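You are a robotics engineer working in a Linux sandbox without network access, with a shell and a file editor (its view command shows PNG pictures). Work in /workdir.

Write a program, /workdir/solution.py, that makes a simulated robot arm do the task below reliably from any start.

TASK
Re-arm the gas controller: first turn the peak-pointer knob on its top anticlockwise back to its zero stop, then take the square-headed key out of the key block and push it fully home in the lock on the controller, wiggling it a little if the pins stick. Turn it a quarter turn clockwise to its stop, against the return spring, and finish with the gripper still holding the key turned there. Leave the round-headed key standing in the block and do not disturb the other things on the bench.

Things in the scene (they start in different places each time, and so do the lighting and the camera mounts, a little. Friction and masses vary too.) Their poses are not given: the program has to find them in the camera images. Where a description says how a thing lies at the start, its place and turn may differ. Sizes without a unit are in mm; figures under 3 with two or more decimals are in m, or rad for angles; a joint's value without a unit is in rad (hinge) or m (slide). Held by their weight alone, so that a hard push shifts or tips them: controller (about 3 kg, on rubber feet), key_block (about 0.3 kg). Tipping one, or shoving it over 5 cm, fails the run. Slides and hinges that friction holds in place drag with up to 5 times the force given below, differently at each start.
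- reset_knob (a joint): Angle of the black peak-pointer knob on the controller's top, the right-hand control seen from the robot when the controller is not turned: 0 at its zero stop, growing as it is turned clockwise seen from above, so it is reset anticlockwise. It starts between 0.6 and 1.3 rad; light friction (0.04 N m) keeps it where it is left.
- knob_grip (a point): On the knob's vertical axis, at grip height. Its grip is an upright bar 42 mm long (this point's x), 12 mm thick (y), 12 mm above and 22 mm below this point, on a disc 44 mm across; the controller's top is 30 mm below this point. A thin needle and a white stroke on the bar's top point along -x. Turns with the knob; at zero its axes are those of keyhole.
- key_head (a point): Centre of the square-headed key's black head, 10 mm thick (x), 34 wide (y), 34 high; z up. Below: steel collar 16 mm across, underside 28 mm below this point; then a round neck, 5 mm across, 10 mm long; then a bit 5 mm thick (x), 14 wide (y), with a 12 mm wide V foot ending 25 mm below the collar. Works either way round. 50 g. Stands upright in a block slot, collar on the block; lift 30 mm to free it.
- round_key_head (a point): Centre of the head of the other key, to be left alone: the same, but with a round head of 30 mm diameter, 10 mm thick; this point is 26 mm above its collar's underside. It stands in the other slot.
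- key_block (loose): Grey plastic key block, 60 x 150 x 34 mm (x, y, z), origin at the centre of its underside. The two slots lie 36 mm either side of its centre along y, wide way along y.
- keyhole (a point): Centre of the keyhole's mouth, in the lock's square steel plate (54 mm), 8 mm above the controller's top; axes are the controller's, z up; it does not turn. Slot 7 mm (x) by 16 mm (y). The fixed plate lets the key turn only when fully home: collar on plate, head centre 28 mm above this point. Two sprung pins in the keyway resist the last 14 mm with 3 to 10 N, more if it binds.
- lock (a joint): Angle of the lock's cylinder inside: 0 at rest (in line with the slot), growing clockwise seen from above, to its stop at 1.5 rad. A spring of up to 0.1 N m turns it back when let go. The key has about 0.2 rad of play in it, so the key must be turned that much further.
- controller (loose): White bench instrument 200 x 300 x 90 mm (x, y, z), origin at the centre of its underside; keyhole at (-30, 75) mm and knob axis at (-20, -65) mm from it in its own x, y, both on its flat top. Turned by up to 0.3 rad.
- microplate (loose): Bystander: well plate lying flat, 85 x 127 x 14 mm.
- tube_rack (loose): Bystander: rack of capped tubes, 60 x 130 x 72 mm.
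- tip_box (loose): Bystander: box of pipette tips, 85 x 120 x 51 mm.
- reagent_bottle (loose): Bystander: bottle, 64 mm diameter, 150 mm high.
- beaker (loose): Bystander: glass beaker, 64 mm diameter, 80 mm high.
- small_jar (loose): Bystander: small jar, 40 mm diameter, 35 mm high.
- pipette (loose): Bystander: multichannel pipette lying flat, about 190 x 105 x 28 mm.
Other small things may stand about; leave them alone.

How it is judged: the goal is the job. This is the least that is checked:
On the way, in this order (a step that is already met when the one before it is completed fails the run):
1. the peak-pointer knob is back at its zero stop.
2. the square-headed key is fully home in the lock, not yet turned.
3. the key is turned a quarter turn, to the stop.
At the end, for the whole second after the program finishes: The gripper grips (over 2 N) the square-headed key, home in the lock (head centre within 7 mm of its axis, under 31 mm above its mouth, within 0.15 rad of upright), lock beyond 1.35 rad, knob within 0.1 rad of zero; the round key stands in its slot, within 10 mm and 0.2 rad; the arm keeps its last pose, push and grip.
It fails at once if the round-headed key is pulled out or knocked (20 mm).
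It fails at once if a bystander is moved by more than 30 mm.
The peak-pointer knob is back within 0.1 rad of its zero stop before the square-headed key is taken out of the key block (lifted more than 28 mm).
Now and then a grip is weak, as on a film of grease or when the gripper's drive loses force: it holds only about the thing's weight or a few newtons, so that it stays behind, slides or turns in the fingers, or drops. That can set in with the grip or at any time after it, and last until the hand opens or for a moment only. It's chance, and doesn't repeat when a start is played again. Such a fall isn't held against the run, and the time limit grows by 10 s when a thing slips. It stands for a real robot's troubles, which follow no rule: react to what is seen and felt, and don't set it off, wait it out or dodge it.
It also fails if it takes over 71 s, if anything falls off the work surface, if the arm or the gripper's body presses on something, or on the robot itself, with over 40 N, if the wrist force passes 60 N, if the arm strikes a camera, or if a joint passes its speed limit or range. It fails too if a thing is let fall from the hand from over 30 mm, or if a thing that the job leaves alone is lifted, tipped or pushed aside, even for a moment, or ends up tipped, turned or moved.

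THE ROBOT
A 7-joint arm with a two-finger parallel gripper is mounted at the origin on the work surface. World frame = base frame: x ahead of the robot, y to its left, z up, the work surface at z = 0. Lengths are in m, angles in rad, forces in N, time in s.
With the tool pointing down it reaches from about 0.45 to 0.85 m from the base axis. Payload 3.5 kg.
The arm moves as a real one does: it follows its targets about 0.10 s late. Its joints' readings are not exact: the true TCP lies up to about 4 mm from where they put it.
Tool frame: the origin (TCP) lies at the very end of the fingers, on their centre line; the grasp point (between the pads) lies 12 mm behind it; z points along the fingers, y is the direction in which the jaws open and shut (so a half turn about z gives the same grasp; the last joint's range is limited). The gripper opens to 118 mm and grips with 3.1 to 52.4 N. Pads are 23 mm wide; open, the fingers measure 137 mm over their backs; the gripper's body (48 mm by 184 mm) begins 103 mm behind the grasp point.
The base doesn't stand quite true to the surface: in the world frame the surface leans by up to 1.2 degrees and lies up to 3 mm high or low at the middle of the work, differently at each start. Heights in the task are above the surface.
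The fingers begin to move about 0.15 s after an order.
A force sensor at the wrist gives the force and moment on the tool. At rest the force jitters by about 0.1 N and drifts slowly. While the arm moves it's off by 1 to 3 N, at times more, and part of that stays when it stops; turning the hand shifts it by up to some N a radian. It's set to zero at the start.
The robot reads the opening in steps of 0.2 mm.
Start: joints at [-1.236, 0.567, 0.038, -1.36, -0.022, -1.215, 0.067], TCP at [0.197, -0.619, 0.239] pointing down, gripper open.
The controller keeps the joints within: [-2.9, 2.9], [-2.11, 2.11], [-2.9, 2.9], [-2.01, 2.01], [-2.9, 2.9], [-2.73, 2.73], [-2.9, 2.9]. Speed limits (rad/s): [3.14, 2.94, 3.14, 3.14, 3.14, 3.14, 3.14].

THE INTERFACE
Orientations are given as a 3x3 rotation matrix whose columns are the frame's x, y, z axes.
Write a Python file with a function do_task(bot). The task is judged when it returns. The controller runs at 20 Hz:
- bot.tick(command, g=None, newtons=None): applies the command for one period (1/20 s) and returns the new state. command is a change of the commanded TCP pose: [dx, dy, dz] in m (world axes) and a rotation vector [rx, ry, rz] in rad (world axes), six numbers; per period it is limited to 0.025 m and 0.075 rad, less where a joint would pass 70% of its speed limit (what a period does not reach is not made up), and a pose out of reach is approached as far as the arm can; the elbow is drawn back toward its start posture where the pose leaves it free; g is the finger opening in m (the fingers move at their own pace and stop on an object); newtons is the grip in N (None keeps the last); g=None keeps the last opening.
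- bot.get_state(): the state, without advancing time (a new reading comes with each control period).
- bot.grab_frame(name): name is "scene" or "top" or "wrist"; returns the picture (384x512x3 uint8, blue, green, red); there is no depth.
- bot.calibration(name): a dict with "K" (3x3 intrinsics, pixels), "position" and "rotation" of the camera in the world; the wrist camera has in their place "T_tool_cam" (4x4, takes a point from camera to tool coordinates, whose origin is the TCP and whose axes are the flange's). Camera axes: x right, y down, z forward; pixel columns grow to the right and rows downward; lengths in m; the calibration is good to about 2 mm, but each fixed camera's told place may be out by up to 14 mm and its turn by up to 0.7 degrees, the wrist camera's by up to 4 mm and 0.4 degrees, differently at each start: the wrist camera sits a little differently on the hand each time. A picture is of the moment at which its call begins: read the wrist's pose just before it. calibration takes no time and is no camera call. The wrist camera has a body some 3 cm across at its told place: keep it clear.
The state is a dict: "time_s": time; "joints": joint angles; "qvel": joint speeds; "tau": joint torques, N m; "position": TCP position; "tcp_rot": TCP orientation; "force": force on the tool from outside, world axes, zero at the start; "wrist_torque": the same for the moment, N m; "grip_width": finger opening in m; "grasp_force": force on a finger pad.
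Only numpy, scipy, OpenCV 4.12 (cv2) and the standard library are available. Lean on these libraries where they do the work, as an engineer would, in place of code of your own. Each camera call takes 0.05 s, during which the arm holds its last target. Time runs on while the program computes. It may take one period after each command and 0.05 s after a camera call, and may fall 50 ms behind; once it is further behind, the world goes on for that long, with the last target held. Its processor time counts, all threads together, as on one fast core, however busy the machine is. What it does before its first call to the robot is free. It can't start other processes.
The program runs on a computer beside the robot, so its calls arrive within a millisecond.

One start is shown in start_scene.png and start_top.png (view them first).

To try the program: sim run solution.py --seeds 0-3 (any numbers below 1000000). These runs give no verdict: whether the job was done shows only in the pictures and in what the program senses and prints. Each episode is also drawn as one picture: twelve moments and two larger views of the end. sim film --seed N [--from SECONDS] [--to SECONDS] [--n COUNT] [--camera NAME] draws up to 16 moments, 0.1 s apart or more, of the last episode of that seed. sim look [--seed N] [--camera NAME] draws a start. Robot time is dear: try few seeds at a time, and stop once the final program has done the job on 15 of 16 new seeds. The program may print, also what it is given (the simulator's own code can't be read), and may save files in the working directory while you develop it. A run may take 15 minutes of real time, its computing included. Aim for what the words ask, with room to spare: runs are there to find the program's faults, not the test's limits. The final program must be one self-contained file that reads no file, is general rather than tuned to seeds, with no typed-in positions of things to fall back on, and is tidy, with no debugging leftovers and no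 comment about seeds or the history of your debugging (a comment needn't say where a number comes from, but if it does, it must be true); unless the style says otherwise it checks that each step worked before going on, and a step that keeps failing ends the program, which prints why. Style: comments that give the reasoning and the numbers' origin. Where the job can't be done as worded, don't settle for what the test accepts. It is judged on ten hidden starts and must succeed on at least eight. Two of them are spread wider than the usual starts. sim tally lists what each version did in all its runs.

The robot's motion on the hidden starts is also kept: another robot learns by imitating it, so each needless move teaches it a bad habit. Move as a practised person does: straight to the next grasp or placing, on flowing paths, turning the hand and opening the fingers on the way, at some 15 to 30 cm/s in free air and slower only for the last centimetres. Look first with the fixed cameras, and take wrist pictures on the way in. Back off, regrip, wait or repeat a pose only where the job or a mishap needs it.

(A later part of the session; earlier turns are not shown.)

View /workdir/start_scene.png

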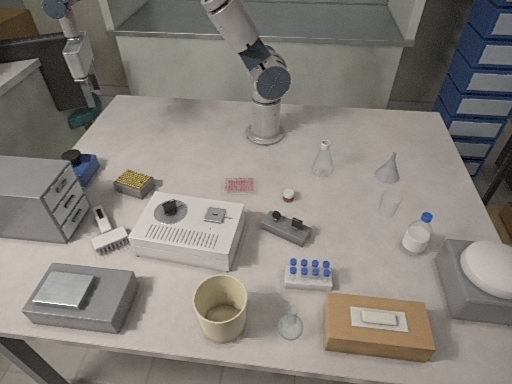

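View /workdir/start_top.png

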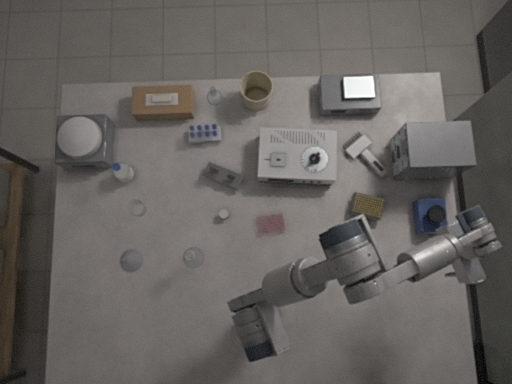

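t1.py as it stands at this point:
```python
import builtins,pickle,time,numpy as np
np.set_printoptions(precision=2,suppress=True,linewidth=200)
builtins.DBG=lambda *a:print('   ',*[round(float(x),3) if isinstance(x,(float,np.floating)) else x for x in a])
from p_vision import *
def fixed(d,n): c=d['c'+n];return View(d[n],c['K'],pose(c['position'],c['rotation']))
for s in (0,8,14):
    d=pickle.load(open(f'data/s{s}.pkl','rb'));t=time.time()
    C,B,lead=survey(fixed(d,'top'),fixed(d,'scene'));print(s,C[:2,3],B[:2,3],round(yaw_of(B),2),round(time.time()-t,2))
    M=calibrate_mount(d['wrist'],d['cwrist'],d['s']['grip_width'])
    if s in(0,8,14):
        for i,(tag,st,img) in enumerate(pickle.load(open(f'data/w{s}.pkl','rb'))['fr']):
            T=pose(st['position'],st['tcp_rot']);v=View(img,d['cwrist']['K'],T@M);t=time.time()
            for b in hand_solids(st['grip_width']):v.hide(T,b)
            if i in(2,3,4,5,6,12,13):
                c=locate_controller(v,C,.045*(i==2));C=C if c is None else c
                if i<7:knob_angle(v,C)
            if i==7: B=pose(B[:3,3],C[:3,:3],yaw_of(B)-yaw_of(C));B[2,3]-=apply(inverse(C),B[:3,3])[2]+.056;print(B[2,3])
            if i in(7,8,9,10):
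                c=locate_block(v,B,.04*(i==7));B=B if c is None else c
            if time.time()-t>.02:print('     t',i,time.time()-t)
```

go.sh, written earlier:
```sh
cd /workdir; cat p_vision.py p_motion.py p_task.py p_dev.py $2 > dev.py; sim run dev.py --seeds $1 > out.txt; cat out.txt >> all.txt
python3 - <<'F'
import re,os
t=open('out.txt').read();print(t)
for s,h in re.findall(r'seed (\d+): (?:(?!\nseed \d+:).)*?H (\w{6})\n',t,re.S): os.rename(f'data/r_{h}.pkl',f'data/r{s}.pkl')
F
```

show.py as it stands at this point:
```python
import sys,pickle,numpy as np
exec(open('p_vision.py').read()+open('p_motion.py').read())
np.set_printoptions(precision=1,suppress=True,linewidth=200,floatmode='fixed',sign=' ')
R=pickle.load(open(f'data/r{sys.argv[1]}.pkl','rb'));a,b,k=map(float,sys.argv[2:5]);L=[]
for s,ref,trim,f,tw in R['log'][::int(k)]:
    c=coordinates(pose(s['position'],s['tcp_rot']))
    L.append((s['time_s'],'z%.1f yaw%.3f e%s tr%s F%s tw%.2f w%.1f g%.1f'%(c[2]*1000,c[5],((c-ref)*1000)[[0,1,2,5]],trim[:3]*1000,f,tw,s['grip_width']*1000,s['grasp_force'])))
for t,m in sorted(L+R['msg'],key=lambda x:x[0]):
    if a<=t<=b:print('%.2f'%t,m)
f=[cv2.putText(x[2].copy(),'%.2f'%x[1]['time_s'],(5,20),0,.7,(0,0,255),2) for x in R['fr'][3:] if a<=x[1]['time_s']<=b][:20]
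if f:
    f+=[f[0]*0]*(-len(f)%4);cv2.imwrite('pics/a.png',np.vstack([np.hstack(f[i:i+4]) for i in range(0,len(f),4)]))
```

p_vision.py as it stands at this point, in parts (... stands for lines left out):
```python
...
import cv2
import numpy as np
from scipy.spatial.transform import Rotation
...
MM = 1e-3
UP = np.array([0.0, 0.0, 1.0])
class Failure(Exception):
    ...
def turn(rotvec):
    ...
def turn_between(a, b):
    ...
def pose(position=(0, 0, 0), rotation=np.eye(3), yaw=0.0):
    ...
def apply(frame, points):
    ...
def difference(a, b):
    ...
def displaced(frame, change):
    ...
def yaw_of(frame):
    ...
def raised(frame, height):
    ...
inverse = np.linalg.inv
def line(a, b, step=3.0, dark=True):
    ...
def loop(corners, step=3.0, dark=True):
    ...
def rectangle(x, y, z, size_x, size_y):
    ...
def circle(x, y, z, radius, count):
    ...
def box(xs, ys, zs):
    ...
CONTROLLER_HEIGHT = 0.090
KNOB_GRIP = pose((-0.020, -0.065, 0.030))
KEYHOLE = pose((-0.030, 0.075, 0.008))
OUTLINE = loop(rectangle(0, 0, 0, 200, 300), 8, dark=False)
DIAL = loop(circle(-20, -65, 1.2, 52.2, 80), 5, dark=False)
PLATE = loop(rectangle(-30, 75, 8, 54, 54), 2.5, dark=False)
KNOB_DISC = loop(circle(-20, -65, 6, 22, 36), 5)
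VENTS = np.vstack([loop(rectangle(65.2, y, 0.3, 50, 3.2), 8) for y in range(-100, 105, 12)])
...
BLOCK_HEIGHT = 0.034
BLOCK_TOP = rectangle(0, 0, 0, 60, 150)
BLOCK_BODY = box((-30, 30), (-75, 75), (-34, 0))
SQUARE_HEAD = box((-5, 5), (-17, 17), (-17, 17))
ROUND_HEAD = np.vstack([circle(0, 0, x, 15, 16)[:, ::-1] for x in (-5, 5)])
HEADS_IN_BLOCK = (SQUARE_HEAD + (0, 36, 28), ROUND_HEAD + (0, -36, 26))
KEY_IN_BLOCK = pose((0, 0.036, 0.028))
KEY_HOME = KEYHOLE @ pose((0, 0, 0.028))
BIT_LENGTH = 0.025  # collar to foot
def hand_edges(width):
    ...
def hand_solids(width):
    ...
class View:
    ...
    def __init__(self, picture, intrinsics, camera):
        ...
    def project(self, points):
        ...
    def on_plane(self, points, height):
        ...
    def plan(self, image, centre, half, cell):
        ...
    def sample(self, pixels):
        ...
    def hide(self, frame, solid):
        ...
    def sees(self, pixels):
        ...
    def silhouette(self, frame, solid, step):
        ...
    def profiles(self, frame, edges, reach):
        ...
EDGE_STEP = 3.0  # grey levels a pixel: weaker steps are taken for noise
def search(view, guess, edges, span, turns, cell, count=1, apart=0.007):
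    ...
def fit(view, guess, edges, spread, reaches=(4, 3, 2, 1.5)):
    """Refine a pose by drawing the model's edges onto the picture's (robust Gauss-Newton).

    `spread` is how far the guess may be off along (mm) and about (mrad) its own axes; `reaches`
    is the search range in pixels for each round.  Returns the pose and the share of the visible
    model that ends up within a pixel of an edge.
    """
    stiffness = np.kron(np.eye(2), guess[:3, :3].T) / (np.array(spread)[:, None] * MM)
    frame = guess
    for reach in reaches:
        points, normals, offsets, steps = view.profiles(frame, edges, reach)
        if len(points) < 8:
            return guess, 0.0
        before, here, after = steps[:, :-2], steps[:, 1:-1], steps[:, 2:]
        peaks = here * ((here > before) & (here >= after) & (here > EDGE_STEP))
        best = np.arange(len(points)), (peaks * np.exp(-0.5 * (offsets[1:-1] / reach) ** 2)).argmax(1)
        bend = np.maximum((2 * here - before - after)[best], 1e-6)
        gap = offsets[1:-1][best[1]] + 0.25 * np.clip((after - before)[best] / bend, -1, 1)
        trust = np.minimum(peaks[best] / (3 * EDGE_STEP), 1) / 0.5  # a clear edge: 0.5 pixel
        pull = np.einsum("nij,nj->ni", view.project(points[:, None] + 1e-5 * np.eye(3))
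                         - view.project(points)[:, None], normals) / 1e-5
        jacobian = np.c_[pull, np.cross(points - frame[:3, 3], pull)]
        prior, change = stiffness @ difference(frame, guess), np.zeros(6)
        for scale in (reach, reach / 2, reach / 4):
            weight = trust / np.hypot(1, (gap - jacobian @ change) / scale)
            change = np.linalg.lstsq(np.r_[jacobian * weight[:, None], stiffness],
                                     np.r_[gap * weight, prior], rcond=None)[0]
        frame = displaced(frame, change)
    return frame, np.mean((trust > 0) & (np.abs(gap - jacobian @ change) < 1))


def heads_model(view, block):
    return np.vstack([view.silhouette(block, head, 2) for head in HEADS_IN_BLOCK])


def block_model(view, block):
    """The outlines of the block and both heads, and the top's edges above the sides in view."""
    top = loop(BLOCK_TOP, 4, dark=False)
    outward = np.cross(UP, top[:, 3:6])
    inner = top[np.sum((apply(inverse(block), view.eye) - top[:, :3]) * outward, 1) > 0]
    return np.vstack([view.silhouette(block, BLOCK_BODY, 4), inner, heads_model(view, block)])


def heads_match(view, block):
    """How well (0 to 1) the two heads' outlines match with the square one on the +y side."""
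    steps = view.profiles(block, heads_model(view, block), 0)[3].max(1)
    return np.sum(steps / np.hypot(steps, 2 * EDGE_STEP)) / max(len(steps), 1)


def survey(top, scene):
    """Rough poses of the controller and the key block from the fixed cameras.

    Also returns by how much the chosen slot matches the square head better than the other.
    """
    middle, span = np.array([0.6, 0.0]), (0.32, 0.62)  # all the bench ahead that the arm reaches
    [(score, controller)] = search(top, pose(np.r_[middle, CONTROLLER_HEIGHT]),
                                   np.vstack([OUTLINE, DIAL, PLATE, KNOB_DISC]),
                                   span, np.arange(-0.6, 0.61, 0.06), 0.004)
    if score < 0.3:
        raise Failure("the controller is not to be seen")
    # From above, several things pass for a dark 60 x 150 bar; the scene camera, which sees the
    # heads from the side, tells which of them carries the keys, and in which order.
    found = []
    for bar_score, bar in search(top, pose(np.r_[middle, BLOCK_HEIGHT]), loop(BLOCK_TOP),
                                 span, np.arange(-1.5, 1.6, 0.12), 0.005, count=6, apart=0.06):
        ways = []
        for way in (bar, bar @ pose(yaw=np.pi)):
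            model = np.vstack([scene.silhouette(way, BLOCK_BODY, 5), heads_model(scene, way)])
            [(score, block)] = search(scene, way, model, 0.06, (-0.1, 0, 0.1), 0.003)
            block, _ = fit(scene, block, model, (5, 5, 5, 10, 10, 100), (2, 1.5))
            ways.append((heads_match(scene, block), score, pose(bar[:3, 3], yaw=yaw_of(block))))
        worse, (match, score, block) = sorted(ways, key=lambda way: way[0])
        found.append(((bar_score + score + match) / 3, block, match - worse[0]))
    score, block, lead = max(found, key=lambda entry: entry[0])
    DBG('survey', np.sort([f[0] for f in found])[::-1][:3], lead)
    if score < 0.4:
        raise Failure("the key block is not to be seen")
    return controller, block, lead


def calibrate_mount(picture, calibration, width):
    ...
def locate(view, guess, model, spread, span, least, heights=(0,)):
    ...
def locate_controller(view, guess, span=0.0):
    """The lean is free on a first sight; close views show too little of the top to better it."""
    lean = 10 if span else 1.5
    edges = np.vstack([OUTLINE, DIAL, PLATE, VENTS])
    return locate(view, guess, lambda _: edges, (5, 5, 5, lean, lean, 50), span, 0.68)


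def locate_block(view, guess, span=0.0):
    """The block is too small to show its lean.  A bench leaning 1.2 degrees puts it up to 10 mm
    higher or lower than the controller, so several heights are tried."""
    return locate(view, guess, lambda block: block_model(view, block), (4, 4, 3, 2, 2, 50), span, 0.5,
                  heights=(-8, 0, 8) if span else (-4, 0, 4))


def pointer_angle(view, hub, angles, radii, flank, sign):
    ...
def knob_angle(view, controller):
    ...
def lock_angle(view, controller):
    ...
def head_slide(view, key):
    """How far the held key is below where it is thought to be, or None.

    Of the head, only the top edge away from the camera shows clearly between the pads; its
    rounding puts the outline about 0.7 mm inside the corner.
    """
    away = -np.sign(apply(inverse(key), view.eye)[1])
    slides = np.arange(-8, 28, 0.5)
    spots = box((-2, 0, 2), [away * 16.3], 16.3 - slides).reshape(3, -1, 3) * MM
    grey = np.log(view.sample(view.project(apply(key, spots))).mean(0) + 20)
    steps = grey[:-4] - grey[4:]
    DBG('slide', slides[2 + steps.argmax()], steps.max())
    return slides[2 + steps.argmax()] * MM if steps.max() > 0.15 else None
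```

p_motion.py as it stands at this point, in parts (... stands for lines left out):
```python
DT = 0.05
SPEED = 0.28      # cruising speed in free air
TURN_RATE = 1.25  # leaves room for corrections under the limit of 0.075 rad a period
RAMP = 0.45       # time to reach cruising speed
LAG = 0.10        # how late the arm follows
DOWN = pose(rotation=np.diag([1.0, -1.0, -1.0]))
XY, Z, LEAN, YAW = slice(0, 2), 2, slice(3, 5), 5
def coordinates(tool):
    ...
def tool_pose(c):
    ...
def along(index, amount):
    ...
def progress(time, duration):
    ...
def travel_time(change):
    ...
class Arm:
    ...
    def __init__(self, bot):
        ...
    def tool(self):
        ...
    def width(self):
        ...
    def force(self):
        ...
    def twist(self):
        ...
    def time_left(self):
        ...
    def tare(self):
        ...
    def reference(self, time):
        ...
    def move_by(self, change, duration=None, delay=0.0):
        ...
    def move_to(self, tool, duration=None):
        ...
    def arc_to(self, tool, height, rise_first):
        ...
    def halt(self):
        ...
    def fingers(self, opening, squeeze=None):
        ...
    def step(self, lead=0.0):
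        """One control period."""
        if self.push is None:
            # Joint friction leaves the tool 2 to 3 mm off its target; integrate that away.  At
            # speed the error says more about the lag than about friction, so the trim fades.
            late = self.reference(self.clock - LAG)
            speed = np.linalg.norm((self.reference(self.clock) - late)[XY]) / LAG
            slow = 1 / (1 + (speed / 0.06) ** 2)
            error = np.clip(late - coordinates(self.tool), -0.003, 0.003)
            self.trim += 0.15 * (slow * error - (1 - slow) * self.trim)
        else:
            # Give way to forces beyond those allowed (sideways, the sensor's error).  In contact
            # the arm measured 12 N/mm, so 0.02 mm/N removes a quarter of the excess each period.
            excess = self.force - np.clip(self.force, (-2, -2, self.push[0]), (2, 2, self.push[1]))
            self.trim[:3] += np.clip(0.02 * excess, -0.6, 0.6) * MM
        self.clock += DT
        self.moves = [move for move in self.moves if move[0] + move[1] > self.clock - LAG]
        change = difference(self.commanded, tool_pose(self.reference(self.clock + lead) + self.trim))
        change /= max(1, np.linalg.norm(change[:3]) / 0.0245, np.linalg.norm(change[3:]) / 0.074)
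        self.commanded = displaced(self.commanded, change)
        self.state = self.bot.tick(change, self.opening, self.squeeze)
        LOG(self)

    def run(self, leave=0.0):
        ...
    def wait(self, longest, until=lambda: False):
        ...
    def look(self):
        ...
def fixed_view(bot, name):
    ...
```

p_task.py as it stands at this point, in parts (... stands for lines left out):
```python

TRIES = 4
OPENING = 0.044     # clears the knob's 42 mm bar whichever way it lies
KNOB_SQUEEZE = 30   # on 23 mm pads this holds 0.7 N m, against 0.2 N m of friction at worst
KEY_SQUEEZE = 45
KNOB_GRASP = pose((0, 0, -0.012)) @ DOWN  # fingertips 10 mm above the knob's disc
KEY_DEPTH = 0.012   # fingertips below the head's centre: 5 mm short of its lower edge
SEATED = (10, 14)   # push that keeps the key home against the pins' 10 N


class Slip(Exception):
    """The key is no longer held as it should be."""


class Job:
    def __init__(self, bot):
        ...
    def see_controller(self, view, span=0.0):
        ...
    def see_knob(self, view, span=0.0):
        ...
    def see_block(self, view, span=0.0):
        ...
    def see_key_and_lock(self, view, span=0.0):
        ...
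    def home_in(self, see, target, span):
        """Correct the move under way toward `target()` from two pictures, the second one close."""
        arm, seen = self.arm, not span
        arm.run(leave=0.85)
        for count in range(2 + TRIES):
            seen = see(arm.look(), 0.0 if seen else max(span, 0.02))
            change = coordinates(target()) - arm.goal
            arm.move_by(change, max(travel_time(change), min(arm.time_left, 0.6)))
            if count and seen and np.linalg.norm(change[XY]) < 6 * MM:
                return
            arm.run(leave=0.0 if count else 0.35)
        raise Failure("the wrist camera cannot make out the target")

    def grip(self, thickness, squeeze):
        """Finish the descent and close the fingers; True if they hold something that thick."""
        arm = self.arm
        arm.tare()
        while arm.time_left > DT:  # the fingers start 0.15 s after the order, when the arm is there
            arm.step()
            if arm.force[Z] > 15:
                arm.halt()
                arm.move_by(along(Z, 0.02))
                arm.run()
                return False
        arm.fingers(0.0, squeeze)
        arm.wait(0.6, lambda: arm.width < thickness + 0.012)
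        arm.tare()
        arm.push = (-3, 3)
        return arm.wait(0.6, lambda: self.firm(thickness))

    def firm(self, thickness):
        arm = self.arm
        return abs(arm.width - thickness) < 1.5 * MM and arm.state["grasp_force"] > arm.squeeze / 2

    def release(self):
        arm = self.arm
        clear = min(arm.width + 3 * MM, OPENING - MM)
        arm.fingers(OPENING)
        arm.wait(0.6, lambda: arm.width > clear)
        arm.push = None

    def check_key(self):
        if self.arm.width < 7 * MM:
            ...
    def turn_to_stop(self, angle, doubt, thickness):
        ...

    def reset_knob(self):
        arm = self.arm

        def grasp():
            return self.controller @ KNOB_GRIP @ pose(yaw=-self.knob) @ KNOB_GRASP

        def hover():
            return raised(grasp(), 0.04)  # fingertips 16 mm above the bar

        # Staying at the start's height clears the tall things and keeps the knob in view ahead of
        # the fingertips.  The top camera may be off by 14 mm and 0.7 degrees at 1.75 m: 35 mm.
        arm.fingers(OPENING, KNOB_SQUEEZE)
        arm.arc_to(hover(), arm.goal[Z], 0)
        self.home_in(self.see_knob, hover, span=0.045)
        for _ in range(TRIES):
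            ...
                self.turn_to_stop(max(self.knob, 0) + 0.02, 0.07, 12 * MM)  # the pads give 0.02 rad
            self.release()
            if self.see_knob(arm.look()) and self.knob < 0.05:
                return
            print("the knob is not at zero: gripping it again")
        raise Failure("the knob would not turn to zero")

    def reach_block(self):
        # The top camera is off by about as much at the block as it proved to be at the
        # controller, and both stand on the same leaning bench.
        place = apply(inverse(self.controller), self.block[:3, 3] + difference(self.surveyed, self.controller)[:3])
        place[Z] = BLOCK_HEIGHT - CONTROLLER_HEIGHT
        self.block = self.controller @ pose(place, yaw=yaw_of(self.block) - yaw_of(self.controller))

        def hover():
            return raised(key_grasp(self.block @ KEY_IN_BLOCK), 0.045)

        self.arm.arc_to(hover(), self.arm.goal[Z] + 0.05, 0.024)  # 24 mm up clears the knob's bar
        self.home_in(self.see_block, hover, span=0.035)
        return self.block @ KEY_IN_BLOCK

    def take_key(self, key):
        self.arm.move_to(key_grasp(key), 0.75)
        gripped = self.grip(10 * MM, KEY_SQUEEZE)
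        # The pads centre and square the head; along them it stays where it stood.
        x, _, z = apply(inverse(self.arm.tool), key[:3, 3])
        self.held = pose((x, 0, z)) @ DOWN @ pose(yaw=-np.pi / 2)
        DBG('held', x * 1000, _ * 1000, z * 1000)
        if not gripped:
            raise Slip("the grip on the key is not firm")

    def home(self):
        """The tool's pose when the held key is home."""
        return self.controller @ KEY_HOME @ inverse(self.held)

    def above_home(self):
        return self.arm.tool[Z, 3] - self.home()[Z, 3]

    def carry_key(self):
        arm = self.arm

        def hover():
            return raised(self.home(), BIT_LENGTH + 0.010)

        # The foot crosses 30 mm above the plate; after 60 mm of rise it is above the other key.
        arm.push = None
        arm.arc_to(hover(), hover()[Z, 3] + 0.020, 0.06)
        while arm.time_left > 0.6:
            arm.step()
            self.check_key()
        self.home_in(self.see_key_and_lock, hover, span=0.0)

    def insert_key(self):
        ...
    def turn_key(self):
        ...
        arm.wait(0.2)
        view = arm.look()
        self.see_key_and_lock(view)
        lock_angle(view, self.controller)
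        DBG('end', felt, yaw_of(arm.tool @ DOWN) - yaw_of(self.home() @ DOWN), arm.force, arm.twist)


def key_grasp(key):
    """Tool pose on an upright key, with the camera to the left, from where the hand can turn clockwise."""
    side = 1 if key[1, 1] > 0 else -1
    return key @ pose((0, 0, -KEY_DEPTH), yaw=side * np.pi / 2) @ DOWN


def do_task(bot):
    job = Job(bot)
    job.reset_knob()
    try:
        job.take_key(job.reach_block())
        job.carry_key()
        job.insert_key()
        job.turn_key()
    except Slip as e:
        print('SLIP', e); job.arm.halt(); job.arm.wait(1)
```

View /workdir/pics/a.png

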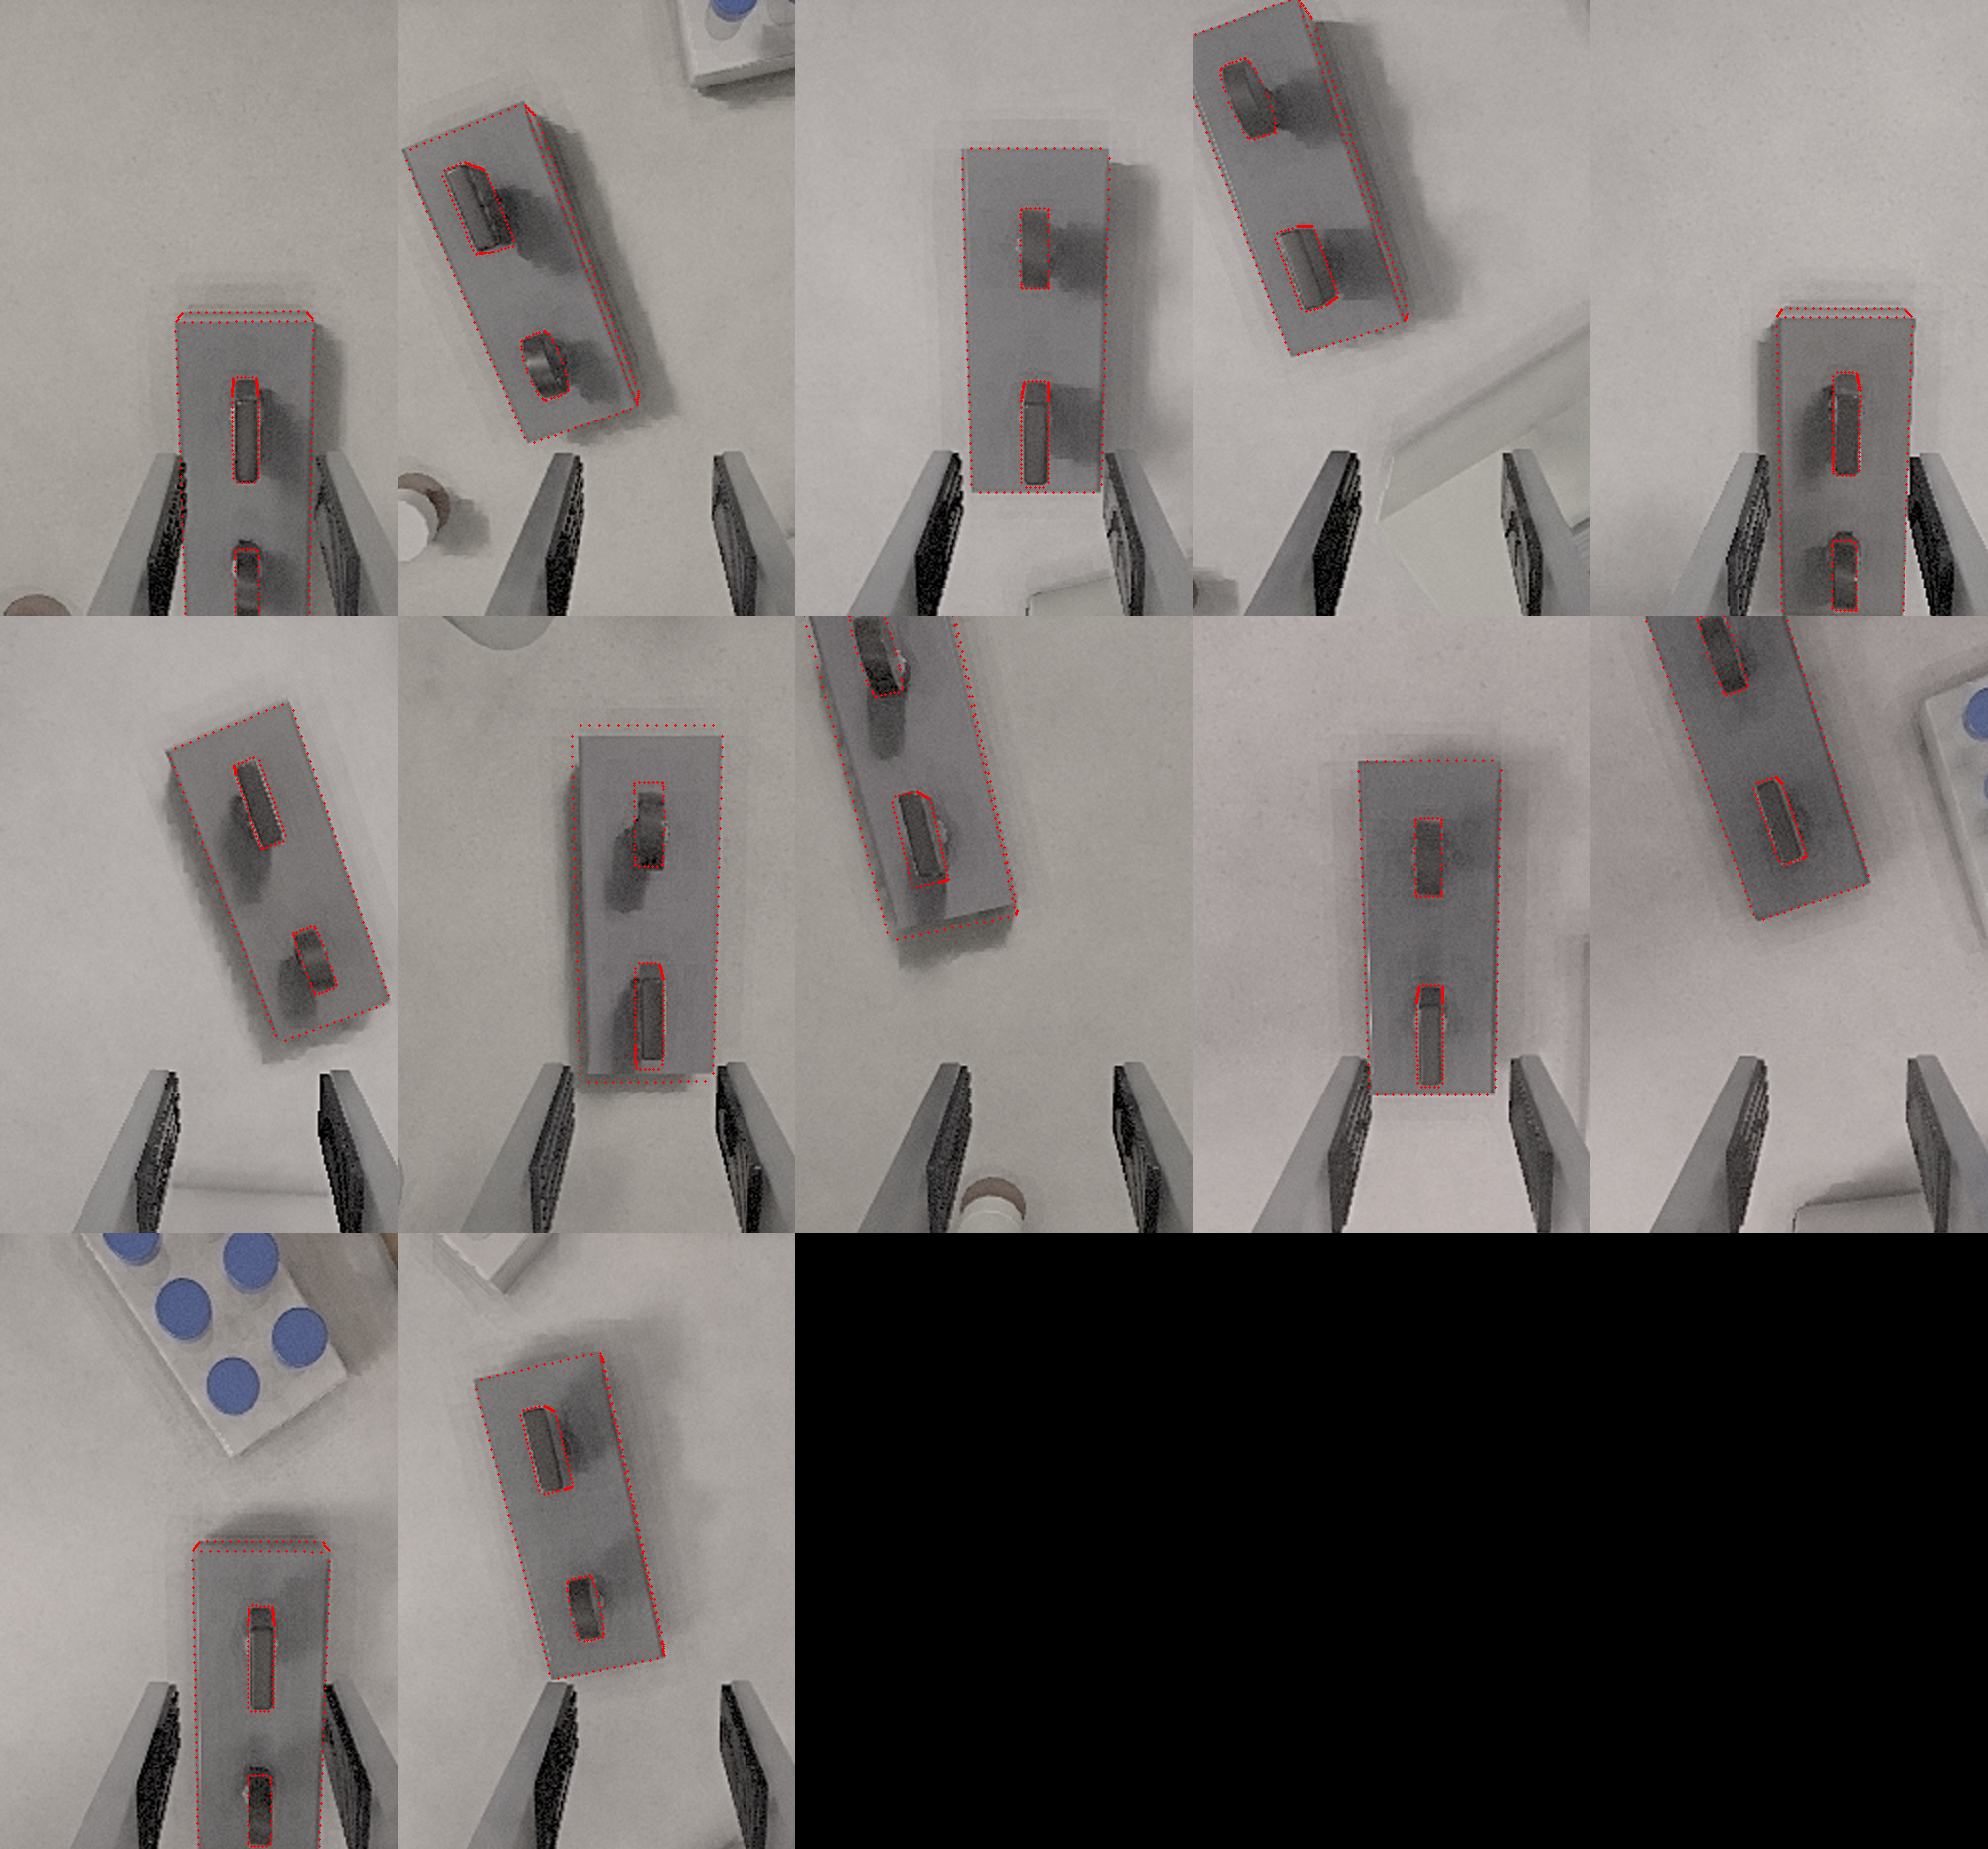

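```bash
cd /workdir; python3 - <<'E'
s=open('p_vision.py').read()
a=s.index("def block_model(");b=s.index("def heads_match(")
s=s[:a]+'''def block_model(view, block):
    """The block's top and the heads' outlines; beside a hard shadow either can be the brighter."""
    edges = np.vstack([loop(BLOCK_TOP), heads_model(view, block)])
    edges[:, 6] = 0
    return edges


'''+s[b:]
s=s.replace("    return frame, np.mean((trust > 0) & (np.abs(gap - jacobian @ change) < 1))","    return frame, np.mean(trust * np.exp(-0.5 * ((gap - jacobian @ change) / 0.7) ** 2))")
s=s.replace("1) / 0.5  # a clear edge: 0.5 pixel","1)").replace("weight = trust / np.hypot(1, (gap - jacobian @ change) / scale)","weight = trust / 0.5 / np.hypot(1, (gap - jacobian @ change) / scale)  # 0.5 pixel scatter")
s=s.replace('''Returns the pose and the share of the visible
    model that ends up within a pixel of an edge.''','''Returns the pose and its support: the share of
    the visible model that ends up on a clear edge.''')
s=s.replace("span, 0.5,\n","span, 0.4,\n").replace("span, 0.68)","span, 0.55)")
open('p_vision.py','w').write(s)
import pickle,numpy as np
for k in(0,1,2,3,4,6):
    R=pickle.load(open(f'data/r{k}.pkl','rb'));p=0;o=[]
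    for l in R['log']:
        g=l[0]['grasp_force']
        if abs(g-p)>2:o.append('%.2f:%.0f'%(l[0]['time_s'],g));p=g
    print(k,*o)
E
OPENBLAS_NUM_THREADS=1 python3 t5.py 0 1 2 3 4 6; OPENBLAS_NUM_THREADS=1 python3 t1.py | grep locate; python3 show.py 6 11.3 12.3 1
```

```text
0 3.94:25 5.29:0 8.94:45
1 4.38:30 6.13:0 9.33:45 9.53:27 9.58:21 11.83:45
2 3.95:30 5.25:0 8.90:45
3 3.76:30 5.56:0 9.31:45
4 3.79:29 5.59:0 9.19:45
6 3.83:30 5.28:0 8.93:45 9.12:25 9.18:13 12.18:45
0 [532.51 197.31  67.07] 0.71 0.68 t0.027 [0.2  1.17 0.82 1.12 0.71 0.19 1.74 0.92 0.99 0.52 0.71 2.04]
0 [533.19 198.28  69.17] 0.67 0.62 t0.028 [0.24 0.58 0.33 0.8  0.49 0.82 0.28 0.32 0.42 0.48 0.54 6.7 ]
1 [518.56 233.84  63.94] 0.71 0.67 t0.027 [0.11 0.41 0.26 0.5  0.3  0.19 0.74 0.25 0.4  0.39 0.2  0.65]
1 [518.41 234.37  63.61] 0.64 0.60 t0.027 [0.63 1.11 0.42 1.18 0.99 0.84 0.5  0.54 0.5  0.41 0.53 1.69]
2 [505.27 273.52  64.5 ] 0.62 0.59 t0.027 [0.32 1.17 0.64 0.77 0.64 0.55 0.83 0.41 0.82 0.24 0.41 1.8 ]
2 [505.69 275.63  62.7 ] 0.69 0.61 t0.027 [0.73 0.56 0.68 0.38 0.78 0.8  0.58 0.86 0.86 0.23 0.64 0.83]
3 [430.51 281.79  61.83] 0.64 0.60 t0.028 [0.17 0.58 0.42 0.59 0.52 0.21 0.56 0.62 0.68 0.43 0.21 0.89]
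3 [431.29 281.41  60.33] 0.60 0.40 t0.031 [23.82 25.03 24.8   1.82  2.21   nan  2.52  7.66 26.19  5.64 24.74 25.35]
4 [611.38 225.14  65.72] 0.71 0.68 t0.028 [0.12 0.54 0.46 0.6  0.53 0.22 0.65 0.4  0.46 0.39 0.2  0.73]
4 [611.84 225.58  67.89] 0.74 0.71 t0.027 [0.7  0.62 0.25 1.07 0.56 0.59 0.37 0.58 0.39 0.48 0.5  0.66]
6 [672.07 220.08  66.03] 0.65 0.59 t0.026 [0.37 1.04 0.25 1.18 0.31 0.27 1.95 1.05 1.24 1.04 0.71 6.47]
6 [672.65 220.28  66.6 ] 0.67 0.66 t0.027 [0.6  0.76 0.14 0.75 0.64 0.68 0.51 0.69 0.39 0.31 0.32 1.18]
    locate 0.045 0.913 [ 645.74 -198.58   94.61   21.98   -1.23] -0.157
    locate 0.0 0.848 [ 644.92 -198.19   93.66   22.25   -3.68] -0.157
    locate 0.0 0.874 [ 644.78 -198.8    94.     21.42   -5.93] -0.16
    locate 0.0 0.857 [ 644.19 -199.     94.22   18.6    -7.56] -0.162
    locate 0.0 0.84 [ 643.05 -199.07   92.54   15.73   -8.88] -0.158
    locate 0.04 0.599 [527.85 162.47  41.03  17.57  -6.47] -0.146
    locate 0.0 0.643 [527.48 162.48  40.6   17.35  -2.18] -0.148
    locate 0.0 0.627 [527.25 162.16  39.83  13.22  -0.69] -0.144
    locate 0.0 0.574 [526.94 162.53  37.61  13.39   2.9 ] -0.145
    locate 0.0 0.8 [ 643.26 -199.21   91.79   14.72   -9.19] -0.159
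    locate 0.0 0.87 [ 643.61 -198.99   92.64   15.11   -9.74] -0.159
    locate 0.045 0.816 [ 662.27 -185.02   93.74    5.83   10.95] 0.007
    locate 0.0 0.81 [ 660.6  -185.6    92.8     6.84    9.3 ] 0.008
    locate 0.0 0.83 [ 660.8  -186.13   92.96    7.77    9.07] 0.007
    locate 0.0 0.769 [ 660.46 -186.53   92.62    8.17    6.43] 0.005
    locate 0.0 0.613 [ 659.05 -183.78   91.05    5.58    5.32] -0.001
    locate 0.04 0.707 [488.43 362.    37.11   6.45   4.07] 0.452
    locate 0.0 0.727 [488.85 360.92  36.24   5.13   2.55] 0.447
    locate 0.0 0.633 [488.74 360.74  36.07   5.52   0.68] 0.451
    locate 0.0 0.682 [488.89 361.15  36.08   5.51   0.52] 0.448
    locate 0.0 0.79 [ 659.77 -187.8    89.36    4.64    4.66] -0.006
    locate 0.0 0.797 [ 660.53 -186.3    91.5     3.26    3.38] 0.004
    locate 0.045 0.856 [652.04 -26.94  95.64   1.64 -18.86] 0.212
    locate 0.0 0.795 [651.05 -26.35  94.58   2.69 -19.77] 0.211
    locate 0.0 0.829 [651.04 -27.06  94.91   1.26 -18.75] 0.212
    locate 0.0 0.798 [650.78 -27.32  95.16  -0.17 -18.  ] 0.211
    locate 0.0 0.849 [649.93 -27.64  93.99  -2.24 -18.51] 0.212
    locate 0.04 0.637 [407.24 201.83  35.17  -0.81 -15.28] 2.955
    locate 0.0 0.707 [406.41 202.4   34.32  -0.97 -15.4 ] 2.955
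    locate 0.0 0.623 [406.27 202.04  33.54  -2.7  -15.46] 2.954
    locate 0.0 0.706 [406.38 202.56  34.49  -2.4  -15.37] 2.956
    locate 0.0 0.897 [650.18 -27.32  93.4   -1.75 -19.91] 0.214
    locate 0.0 0.853 [650.49 -27.24  93.4   -1.   -20.43] 0.213
11.32 z153.1 yaw1.490 e[-1.3 -2.5 -0.5 -3.1] tr[-1.2  0.3 -2.2] F[-0.2  0.4 -0.1] tw-0.01 w10.0 g11.8
11.38 z152.1 yaw1.491 e[-1.3 -1.9 -0.9 -2.5] tr[-1.0  0.7 -2.1] F[-0.3  0.2 -0.4] tw0.00 w10.0 g11.8
11.43 z151.6 yaw1.493 e[-1.1 -1.1 -1.2 -1.6] tr[-0.8  1.0 -2.0] F[-0.4  0.4  0.1] tw-0.00 w10.0 g11.8
11.47 z151.2 yaw1.494 e[-0.9 -0.4 -1.2 -0.6] tr[-0.6  1.1 -1.8] F[-0.3  0.4  0.6] tw0.00 w10.0 g11.8
11.53 z150.7 yaw1.495 e[-0.7  0.1 -1.0  0.3] tr[-0.5  1.2 -1.6] F[ 0.1  0.5  0.3] tw0.01 w10.0 g11.8
11.57 z149.8 yaw1.495 e[-0.3  0.5 -0.8  0.9] tr[-0.4  1.2 -1.5] F[ 0.1  0.0 -0.0] tw-0.01 w10.0 g11.8
11.62 z148.6 yaw1.496 e[ 0.1  0.7 -0.6  1.3] tr[-0.4  1.1 -1.4] F[ 0.3  0.2  0.4] tw-0.01 w10.0 g11.8
11.68 z146.8 yaw1.496 e[ 0.0  0.8 -0.6  1.4] tr[-0.4  1.0 -1.3] F[ 0.4 -0.0  0.3] tw-0.01 w10.0 g11.8
11.72 z144.7 yaw1.496 e[-0.2  0.8 -0.7  1.3] tr[-0.4  0.9 -1.2] F[ 0.5  0.7  0.2] tw0.00 w10.0 g11.8
11.78 z142.6 yaw1.496 e[-0.3  0.7 -0.8  1.2] tr[-0.4  0.8 -1.1] F[ 0.3  0.2  0.5] tw0.00 w10.0 g11.8
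11.82 z140.4 yaw1.495 e[-0.3  0.6 -0.8  1.0] tr[-0.3  0.7 -0.9] F[ 0.7  0.0  0.4] tw-0.00 w10.0 g11.8
11.88 z138.3 yaw1.495 e[-0.3  0.5 -0.8  0.8] tr[-0.3  0.6 -0.8] F[ 0.1  0.4  0.5] tw-0.00 w10.0 g11.8
11.93 z136.2 yaw1.495 e[-0.3  0.4 -0.7  0.6] tr[-0.2  0.5 -0.7] F[ 0.4  0.0  0.2] tw-0.00 w10.0 g11.8
11.97 z134.2 yaw1.495 e[-0.3  0.3 -0.6  0.5] tr[-0.2  0.5 -0.7] F[-0.4 -0.2  0.2] tw-0.00 w10.0 g11.8
12.03 z132.2 yaw1.495 e[-0.2  0.2 -0.5  0.4] tr[-0.2  0.5 -0.7] F[-0.1  0.4  0.2] tw0.00 w10.0 g11.8
12.07 z130.1 yaw1.495 e[-0.2  0.2 -0.4  0.3] tr[-0.2  0.5 -0.7] F[-0.4  0.1  0.2] tw-0.01 w10.0 g11.8
12.12 z128.1 yaw1.495 e[-0.4  0.2 -0.4  0.4] tr[-0.2  0.5 -0.7] F[-0.3  0.2  1.6] tw-0.01 w10.0 g11.8
12.18 z126.2 yaw1.495 e[-0.4  0.2 -0.3  0.3] tr[-0.2  0.5 -0.7] F[-0.7  0.6  3.7] tw-0.00 w9.8 g45.0
12.22 z124.5 yaw1.495 e[-0.4  0.2 -0.2  0.3] tr[-0.2  0.5 -0.7] F[-0.8  0.5  1.4] tw0.00 w9.8 g45.0
12.28 z123.0 yaw1.495 e[-0.4  0.2 -0.2  0.3] tr[-0.2  0.5 -0.7] F[-0.6  0.0  1.8] tw-0.01 w9.8 g45.0
```

```bash
cd /workdir; python3 - <<'E'
s=open('p_motion.py').read()
s=s.replace("(speed / 0.06)","(speed / 0.025)")
open('p_motion.py','w').write(s)
s=open('p_vision.py').read()
s=s.replace("slides = np.arange(-8, 28, 0.5)","slides = np.arange(-14, 34, 0.5)")
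a=s.index("def heads_match(");b=s.index("def survey(")
s=s[:a]+'''def match(view, frame, edges):
    """How well (up to 1) an edge model agrees with the picture just where it is."""
    steps = view.profiles(frame, edges, 0)[3].max(1)
    return np.sum(steps / np.hypot(steps, 2 * EDGE_STEP)) / max(len(steps), 1)


def heads_match(view, block):
    """How well the two heads' outlines agree with the square one being on the +y side."""
    return match(view, block, heads_model(view, block))


'''+s[b:].replace("(match, score, block)","(heads, score, block)").replace("score + match) / 3, block, match - worse","score + heads) / 3, block, heads - worse")
open('p_vision.py','w').write(s)
s=open('p_task.py').read()
s=s.replace('''        arm, seen = self.arm, not span
        arm.run(leave=0.85)
        for count in range(2 + TRIES):
            seen = see(arm.look(), 0.0 if seen else max(span, 0.02))
''','''        arm = self.arm
        arm.run(leave=0.75)
        for count in range(2 + TRIES):
            seen = see(arm.look(), span if count < 2 else max(span, 0.02))
''').replace("0.0 if count else 0.35","0.0 if count else 0.3").replace("> arm.squeeze / 2","> 0.7 * arm.squeeze")
a=s.index("    def carry_key(");b=s.index("def key_grasp(")
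s=s[:a]+'''    def over_lock(self):
        return raised(self.home(), BIT_LENGTH + 0.010)

    def carry_key(self):
        arm, start = self.arm, self.arm.goal.copy()
        # The foot crosses 30 mm above the plate; after 60 mm of rise it is above the other key.
        arm.push = None
        arm.arc_to(self.over_lock(), self.over_lock()[Z, 3] + 0.020, 0.06)
        while arm.time_left > 0.7:
            arm.step()
            self.check_key()
            if not self.firm(KEY_THICKNESS) and arm.reference(arm.clock)[Z] < start[Z] + 0.018:
                arm.halt()  # the bit is still in its slot, so the key can simply be set down
                arm.move_by(start - arm.goal)
                arm.run()
                raise Slip("the grip on the key weakened")
        self.home_in(self.see_key_and_lock, self.over_lock, span=0.0)

    def push_in(self):
        """Lower the key until it meets more than the pins' 10 N, creeping over the last 3 mm."""
        arm = self.arm
        arm.tare()
        drop = max(arm.goal[Z] - self.home()[Z, 3] - 3 * MM, 0)
        duration = drop / 0.04 + RAMP
        arm.move_by(along(Z, -drop), duration)
        arm.move_by(along(Z, -0.012), 1.4, delay=duration - 0.35)
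        while arm.moves and arm.force[Z] < 15:
            arm.step()
            self.check_key()
            if self.above_home() < IN_SLOT or arm.force[Z] > 5:  # from here the slot guides the key
                arm.push = (-np.inf, 12)
        arm.halt()
        arm.push = SEATED
        DBG('home', (arm.tool[:3, 3] - self.home()[:3, 3]) * 1000, arm.force)
        return arm.force[Z] >= 15

    def wiggle(self):
        """Rock the key within its play under a firmer push, until sticking pins let it pass."""
        arm = self.arm
        arm.push = (24, 28)
        for swing in (0.06, -0.12, 0.12, -0.12, 0.12, -0.06):
            arm.move_by(along(YAW, swing), 0.3)
            arm.run()
        arm.push = SEATED

    def regrip_in_lock(self):
        """Open and close on the key where the lock holds it."""
        key = raised(self.controller @ KEY_HOME, max(self.above_home(), 0))
        self.arm.push = (0, 0)
        self.release(0.024)
        self.take_key(key, 0.4)

    def insert_key(self):
        arm = self.arm
        # The pads leave the key's place uncertain only along the slot, so that is where to probe.
        offsets = [0.0, 3 * MM, -3 * MM, 6 * MM, -6 * MM]
        arm.run(leave=0.15)
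        for _ in range(2 * TRIES):
            stopped = self.push_in()
            # A key that has slid up in the fingers lets them go deeper, at most 5 mm to its collar.
            if stopped and self.firm(KEY_THICKNESS) and -4 * MM < self.above_home() < HOME_MARGIN:
                return
            before = self.held
            self.see_key_and_lock(arm.look())
            if self.above_home() > IN_SLOT:
                if not offsets:
                    break
                print("the key caught on the plate: lifting it to try again")
                arm.push = None
                arm.move_to(raised(self.home(), BIT_LENGTH + 0.005))
                arm.move_by(np.r_[self.controller[:3, 1] * offsets.pop(0), 0, 0, 0], 0.4, delay=0.2)
                arm.run()
            elif self.held is not before or not self.firm(KEY_THICKNESS):
                print("the grip gave way under the push: gripping the key again")
                self.regrip_in_lock()
            else:
                print("the pins stick: wiggling the key")
                self.wiggle()
                if self.above_home() < HOME_MARGIN:
                    return
                arm.push = (0, 0)
                arm.wait(1.0, lambda: arm.force[Z] < 3)
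        raise Failure("the key would not go home in the lock")

    def turn_key(self):
        arm = self.arm
        for _ in range(TRIES):
            start = arm.goal[YAW]
            # With the key's play and the pads' give, the stop at 1.5 rad is felt at about 1.8.
            felt = self.turn_to_stop(-1.8, 0.12, KEY_THICKNESS)
            view = arm.look()
            angle = lock_angle(view, self.controller) if self.see_key_and_lock(view) else None
            DBG('end', felt, yaw_of(arm.tool @ DOWN) - yaw_of(self.home() @ DOWN), arm.force, arm.twist)
            turned = felt and start - arm.goal[YAW] > 1.65 if angle is None else angle > 1.45
            if turned and self.firm(KEY_THICKNESS):
                return
            print("the key is not held firmly at the stop: turning back to seat it again")
            arm.move_by(along(YAW, start - arm.goal[YAW]))  # let go here, the spring would spin it
            arm.run()
            if self.firm(KEY_THICKNESS):
                self.wiggle()
            self.regrip_in_lock()
            self.insert_key()
        raise Failure("the key would not turn to its stop")

    def find_key(self):
        """After a slip: let go, find the key again, and return its pose, ready to be gripped."""
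        arm = self.arm
        arm.halt()
        self.release()
        self.held = None
        key = self.block @ KEY_IN_BLOCK
        if np.linalg.norm(difference(arm.tool, key)[XY]) < 0.01:
            if arm.tool[Z, 3] > key[Z, 3]:
                arm.move_to(self.over_block())
                self.home_in(self.see_block, self.over_block, span=0.015)
            return self.block @ KEY_IN_BLOCK
        arm.wait(1)
        raise Failure("DROPPED")

    def run(self):
        self.reset_knob()
        key = self.reach_block()
        for _ in range(TRIES):
            try:
                self.take_key(key)
                self.carry_key()
                self.insert_key()
                return self.turn_key()
            except Slip as slip:
                print(f"{slip}: taking it again")
                DBG('SLIP')
                key = self.find_key()
        raise Failure("the key keeps slipping")


'''+s[b:s.index("def do_task")]+'''def do_task(bot):
    try:
        Job(bot).run()
        print("done: the knob is at zero and the key is held at its stop")
    except Failure as failure:
        print(f"stopped: {failure}")
'''
s=s.replace('''        def hover():
            return raised(key_grasp(self.block @ KEY_IN_BLOCK), 0.045)

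        self.arm.arc_to(hover(),''','''        self.arm.arc_to(self.over_block(),''').replace("self.see_block, hover,","self.see_block, self.over_block,").replace('''    def reach_block(self):''','''    def over_block(self):
        return raised(key_grasp(self.block @ KEY_IN_BLOCK), 0.045)  # fingertips 16 mm above the head

    def reach_block(self):''')
s=s.replace("def take_key(self, key):","def take_key(self, key, duration=0.75):").replace("key_grasp(key), 0.75)","key_grasp(key), duration)").replace("self.grip(10 * MM,","self.grip(KEY_THICKNESS,").replace("12 * MM","BAR_THICKNESS")
s=s.replace('''def release(self):
        arm = self.arm
        clear = min(arm.width + 3 * MM, OPENING - MM)
        arm.fingers(OPENING)''','''def release(self, opening=OPENING):
        arm = self.arm
        clear = min(arm.width + 3 * MM, opening - MM)
        arm.fingers(opening)''')
s=s.replace("SEATED = (","KEY_THICKNESS, BAR_THICKNESS = 0.010, 0.012\nIN_SLOT = 0.019     # this near home the foot is 6 mm into the slot\nHOME_MARGIN = 0.003  # the wrist camera's heights are good to about this\nSEATED = (")
open('p_task.py','w').write(s)
E
cat > summ.py <<'E'
import re,pickle,os,sys
t=open('/workdir/out.txt').read()
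for b in re.split(r'\n(?=seed \d+:)',t):
    s=re.match(r'seed (\d+)',b)[1];L=b.split('\n');print(L[0],L[1][L[1].find('{'):])
    print('   sup',*[x for x in re.findall(r'locate \S+ (\S+)',b)],'| slide',*re.findall(r'slide (\S+)',b),'| knob',*re.findall(r'\d knob (\S+)',b),'| lock',*re.findall(r'\d lock (\S+)',b))
    for l in L[3:]:
        if l.strip() and not re.search(r'\d (locate|slide|knob|lock|mount|survey) |drawn|H \w{6}$|^\d+ run',l):print(l)
    if 'stopped at' not in L[0]:
        R=pickle.load(open(f'/workdir/data/r{s}.pkl','rb'));p=0;o=[]
        for l in R['log']:
            g=l[0]['grasp_force']
            if abs(g-p)>3:o.append('%.2f:%.0f'%(l[0]['time_s'],g));p=g
        print('    g',*o)
E
bash go.sh 3-12 >/dev/null; python3 summ.py
```

```text
seed 3: ran (16.89 s, 0.14 s of it while the program computed) {'wrist_N': 36.4, 'joint_speed': 0.35}
   sup 0.869 0.839 0.86 0.636 0.74 0.826 0.771 0.822 | slide 0.0 0.0 0.5 | knob 1.705 1.254 0.007 | lock 1.51
    9.39 held 1.993 0.973 -12.428
    13.34 home [ 0.12 -0.81  0.31] [-1.36  0.76 17.98]
    15.44 end True -1.779 [ 2.34  9.74 12.58] 0.363
    done: the knob is at zero and the key is held at its stop
    g 3.79:30 5.59:0 9.39:45
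seed 4: ran (16.73 s, 0.13 s of it while the program computed) {'wrist_N': 29.15, 'joint_speed': 0.35}
   sup 0.863 0.826 0.775 0.661 0.726 0.855 0.813 0.799 | slide 1.0 1.0 1.0 | knob 1.205 1.203 -0.008 | lock 1.511
    9.33 held 0.125 0.318 -11.157
    13.08 home [0.33 0.09 0.14] [-0.24  1.79 18.13]
    15.28 end True -1.805 [-1.75  2.93 31.46] 0.343
    done: the knob is at zero and the key is held at its stop
    g 3.83:29 5.68:0 9.33:45
seed 5: ran (16.49 s, 0.14 s of it while the program computed) {'wrist_N': 31.85, 'joint_speed': 0.35}
   sup 0.843 0.851 0.852 0.624 0.579 0.777 0.738 0.765 | slide -1.5 -1.5 -1.5 | knob 0.821 0.784 0.026 | lock 1.515
    9.09 held 1.615 2.652 -12.315
    12.79 home [-0.48  0.88  2.95] [-1.08  7.39 32.98]
    15.04 end True -1.824 [ 2.93  4.96 11.17] 0.342
    done: the knob is at zero and the key is held at its stop
    g 3.84:30 5.29:0 9.09:45
seed 6: ran (16.59 s, 0.14 s of it while the program computed) {'wrist_N': 26.36, 'joint_speed': 0.35}
   sup 0.834 0.829 0.802 0.679 0.696 0.824 0.804 0.846 | slide 0.5 0.5 0.0 | knob 0.771 0.749 0.018 | lock 1.512
    9.04 held 1.408 1.219 -12.05
    12.94 home [ 0.21  0.16 -0.31] [ 0.52  1.82 19.88]
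    15.14 end True -1.803 [-0.25  4.91 21.88] 0.38
    done: the knob is at zero and the key is held at its stop
    g 3.89:30 5.34:0 9.04:45
seed 7: ran (17.42 s, 0.12 s of it while the program computed) {'wrist_N': 30.28, 'joint_speed': 0.35}
   sup 0.855 0.847 0.864 0.606 0.733 0.861 0.72 0.823 | slide 1.0 1.5 1.0 | knob 1.292 1.287 0.003 | lock 1.511
    9.68 held 2.82 1.647 -12.243
    13.82 home [0.22 0.3  0.51] [-0.36 -1.52 17.11]
    15.97 end True -1.794 [-4.21  5.13 28.26] 0.351
    done: the knob is at zero and the key is held at its stop
    g 3.83:30 5.62:0 9.68:45
seed 8: ran (19.88 s, 0.13 s of it while the program computed) {'wrist_N': 30.16, 'joint_speed': 0.36}
   sup 0.813 0.826 0.751 0.646 0.769 0.768 0.8 0.8 | slide 1.5 1.5 1.0 | knob 0.938 0.931 0.007 | lock 1.509
    9.98 held 0.161 0.535 -11.207
    the grip on the key weakened: taking it again
    10.43 SLIP
    11.68 held -0.093 -0.397 -11.969
    16.18 home [0.23 0.3  1.06] [-2.05 -1.48 15.03]
    18.43 end True -1.818 [-3.2  -1.09 17.7 ] 0.374
    done: the knob is at zero and the key is held at its stop
    g 3.98:30 5.53:0 9.98:45 10.18:19 10.23:3 10.63:0 11.68:45
seed 9: ran (16.8 s, 0.15 s of it while the program computed) {'wrist_N': 24.07, 'joint_speed': 0.35}
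   sup 0.837 0.884 0.798 0.556 0.643 0.727 0.744 0.787 | slide 0.5 0.5 0.5 | knob -0.062 1.063 -0.005 | lock 1.516
    9.20 held 1.498 0.748 -11.671
    13.15 home [ 0.1  -0.2  -0.13] [-0.01 -2.26 15.75]
    15.35 end True -1.812 [ 1.71  2.91 16.55] 0.406
    done: the knob is at zero and the key is held at its stop
    g 3.75:30 5.40:0 9.20:45
seed 10: ran (18.49 s, 0.14 s of it while the program computed) {'wrist_N': 30.0, 'joint_speed': 0.36}
   sup 0.877 0.911 0.852 0.672 0.739 0.797 0.859 0.851 | slide -1.5 -1.5 -2.0 | knob 1.221 1.218 -0.007 | lock 1.514
    10.04 held -0.403 2.994 -12.352
    14.84 home [ 0.18  0.03 -1.92] [-1.    2.91 16.32]
    17.04 end True -1.803 [-2.24  2.62 20.18] 0.337
    done: the knob is at zero and the key is held at its stop
    g 3.74:30 5.54:0 10.04:45
seed 11: ran (17.12 s, 0.12 s of it while the program computed) {'wrist_N': 25.93, 'joint_speed': 0.34}
   sup 0.486 0.785 0.829 0.786 0.523 0.738 0.536 0.796 0.835 | slide -1.5 -1.5 -2.0 | knob 0.654 0.644 -0.006 | lock 1.507
    9.57 held 0.371 0.635 -11.26
    13.47 home [ 0.2   0.04 -1.27] [-0.48  0.53 17.61]
    15.67 end True -1.801 [ 1.57  3.42 13.64] 0.361
    done: the knob is at zero and the key is held at its stop
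    g 4.57:30 5.92:0 9.57:45
seed 12: ran (23.84 s, 0.14 s of it while the program computed) {'wrist_N': 40.17, 'joint_speed': 0.35}
   sup 0.827 0.851 0.797 0.672 0.741 0.906 0.84 0.832 0.77 0.818 | slide -0.5 -0.5 -3.0 -8.0 2.5 | knob 1.705 1.287 -0.008 | lock 0.007 1.503
    9.94 held 0.202 0.224 -11.128
    13.54 home [0.36 0.12 0.9 ] [-1.46  0.67 15.88]
    13.99 end False -0.142 [7.05 0.41 4.17] 0.037
    the key is not held firmly at the stop: turning back to seat it again
    17.14 held -0.221 -0.516 -10.041
    18.74 home [ 2.56  1.21 -5.84] [-8.88  2.49 15.35]
    the grip gave way under the push: gripping the key again
    19.64 held 0.344 2.372 -10.467
    20.34 home [-1.91 -0.03  1.84] [-3.02  2.03 16.18]
    22.39 end True -1.754 [-1.42  6.26 23.83] 0.319
    done: the knob is at zero and the key is held at its stop
    g 4.39:30 6.24:0 9.94:45 13.84:34 13.89:6 14.04:44 16.49:0 17.09:18 17.14:45 17.49:22 17.54:18 19.04:4 19.29:0 19.64:42
```

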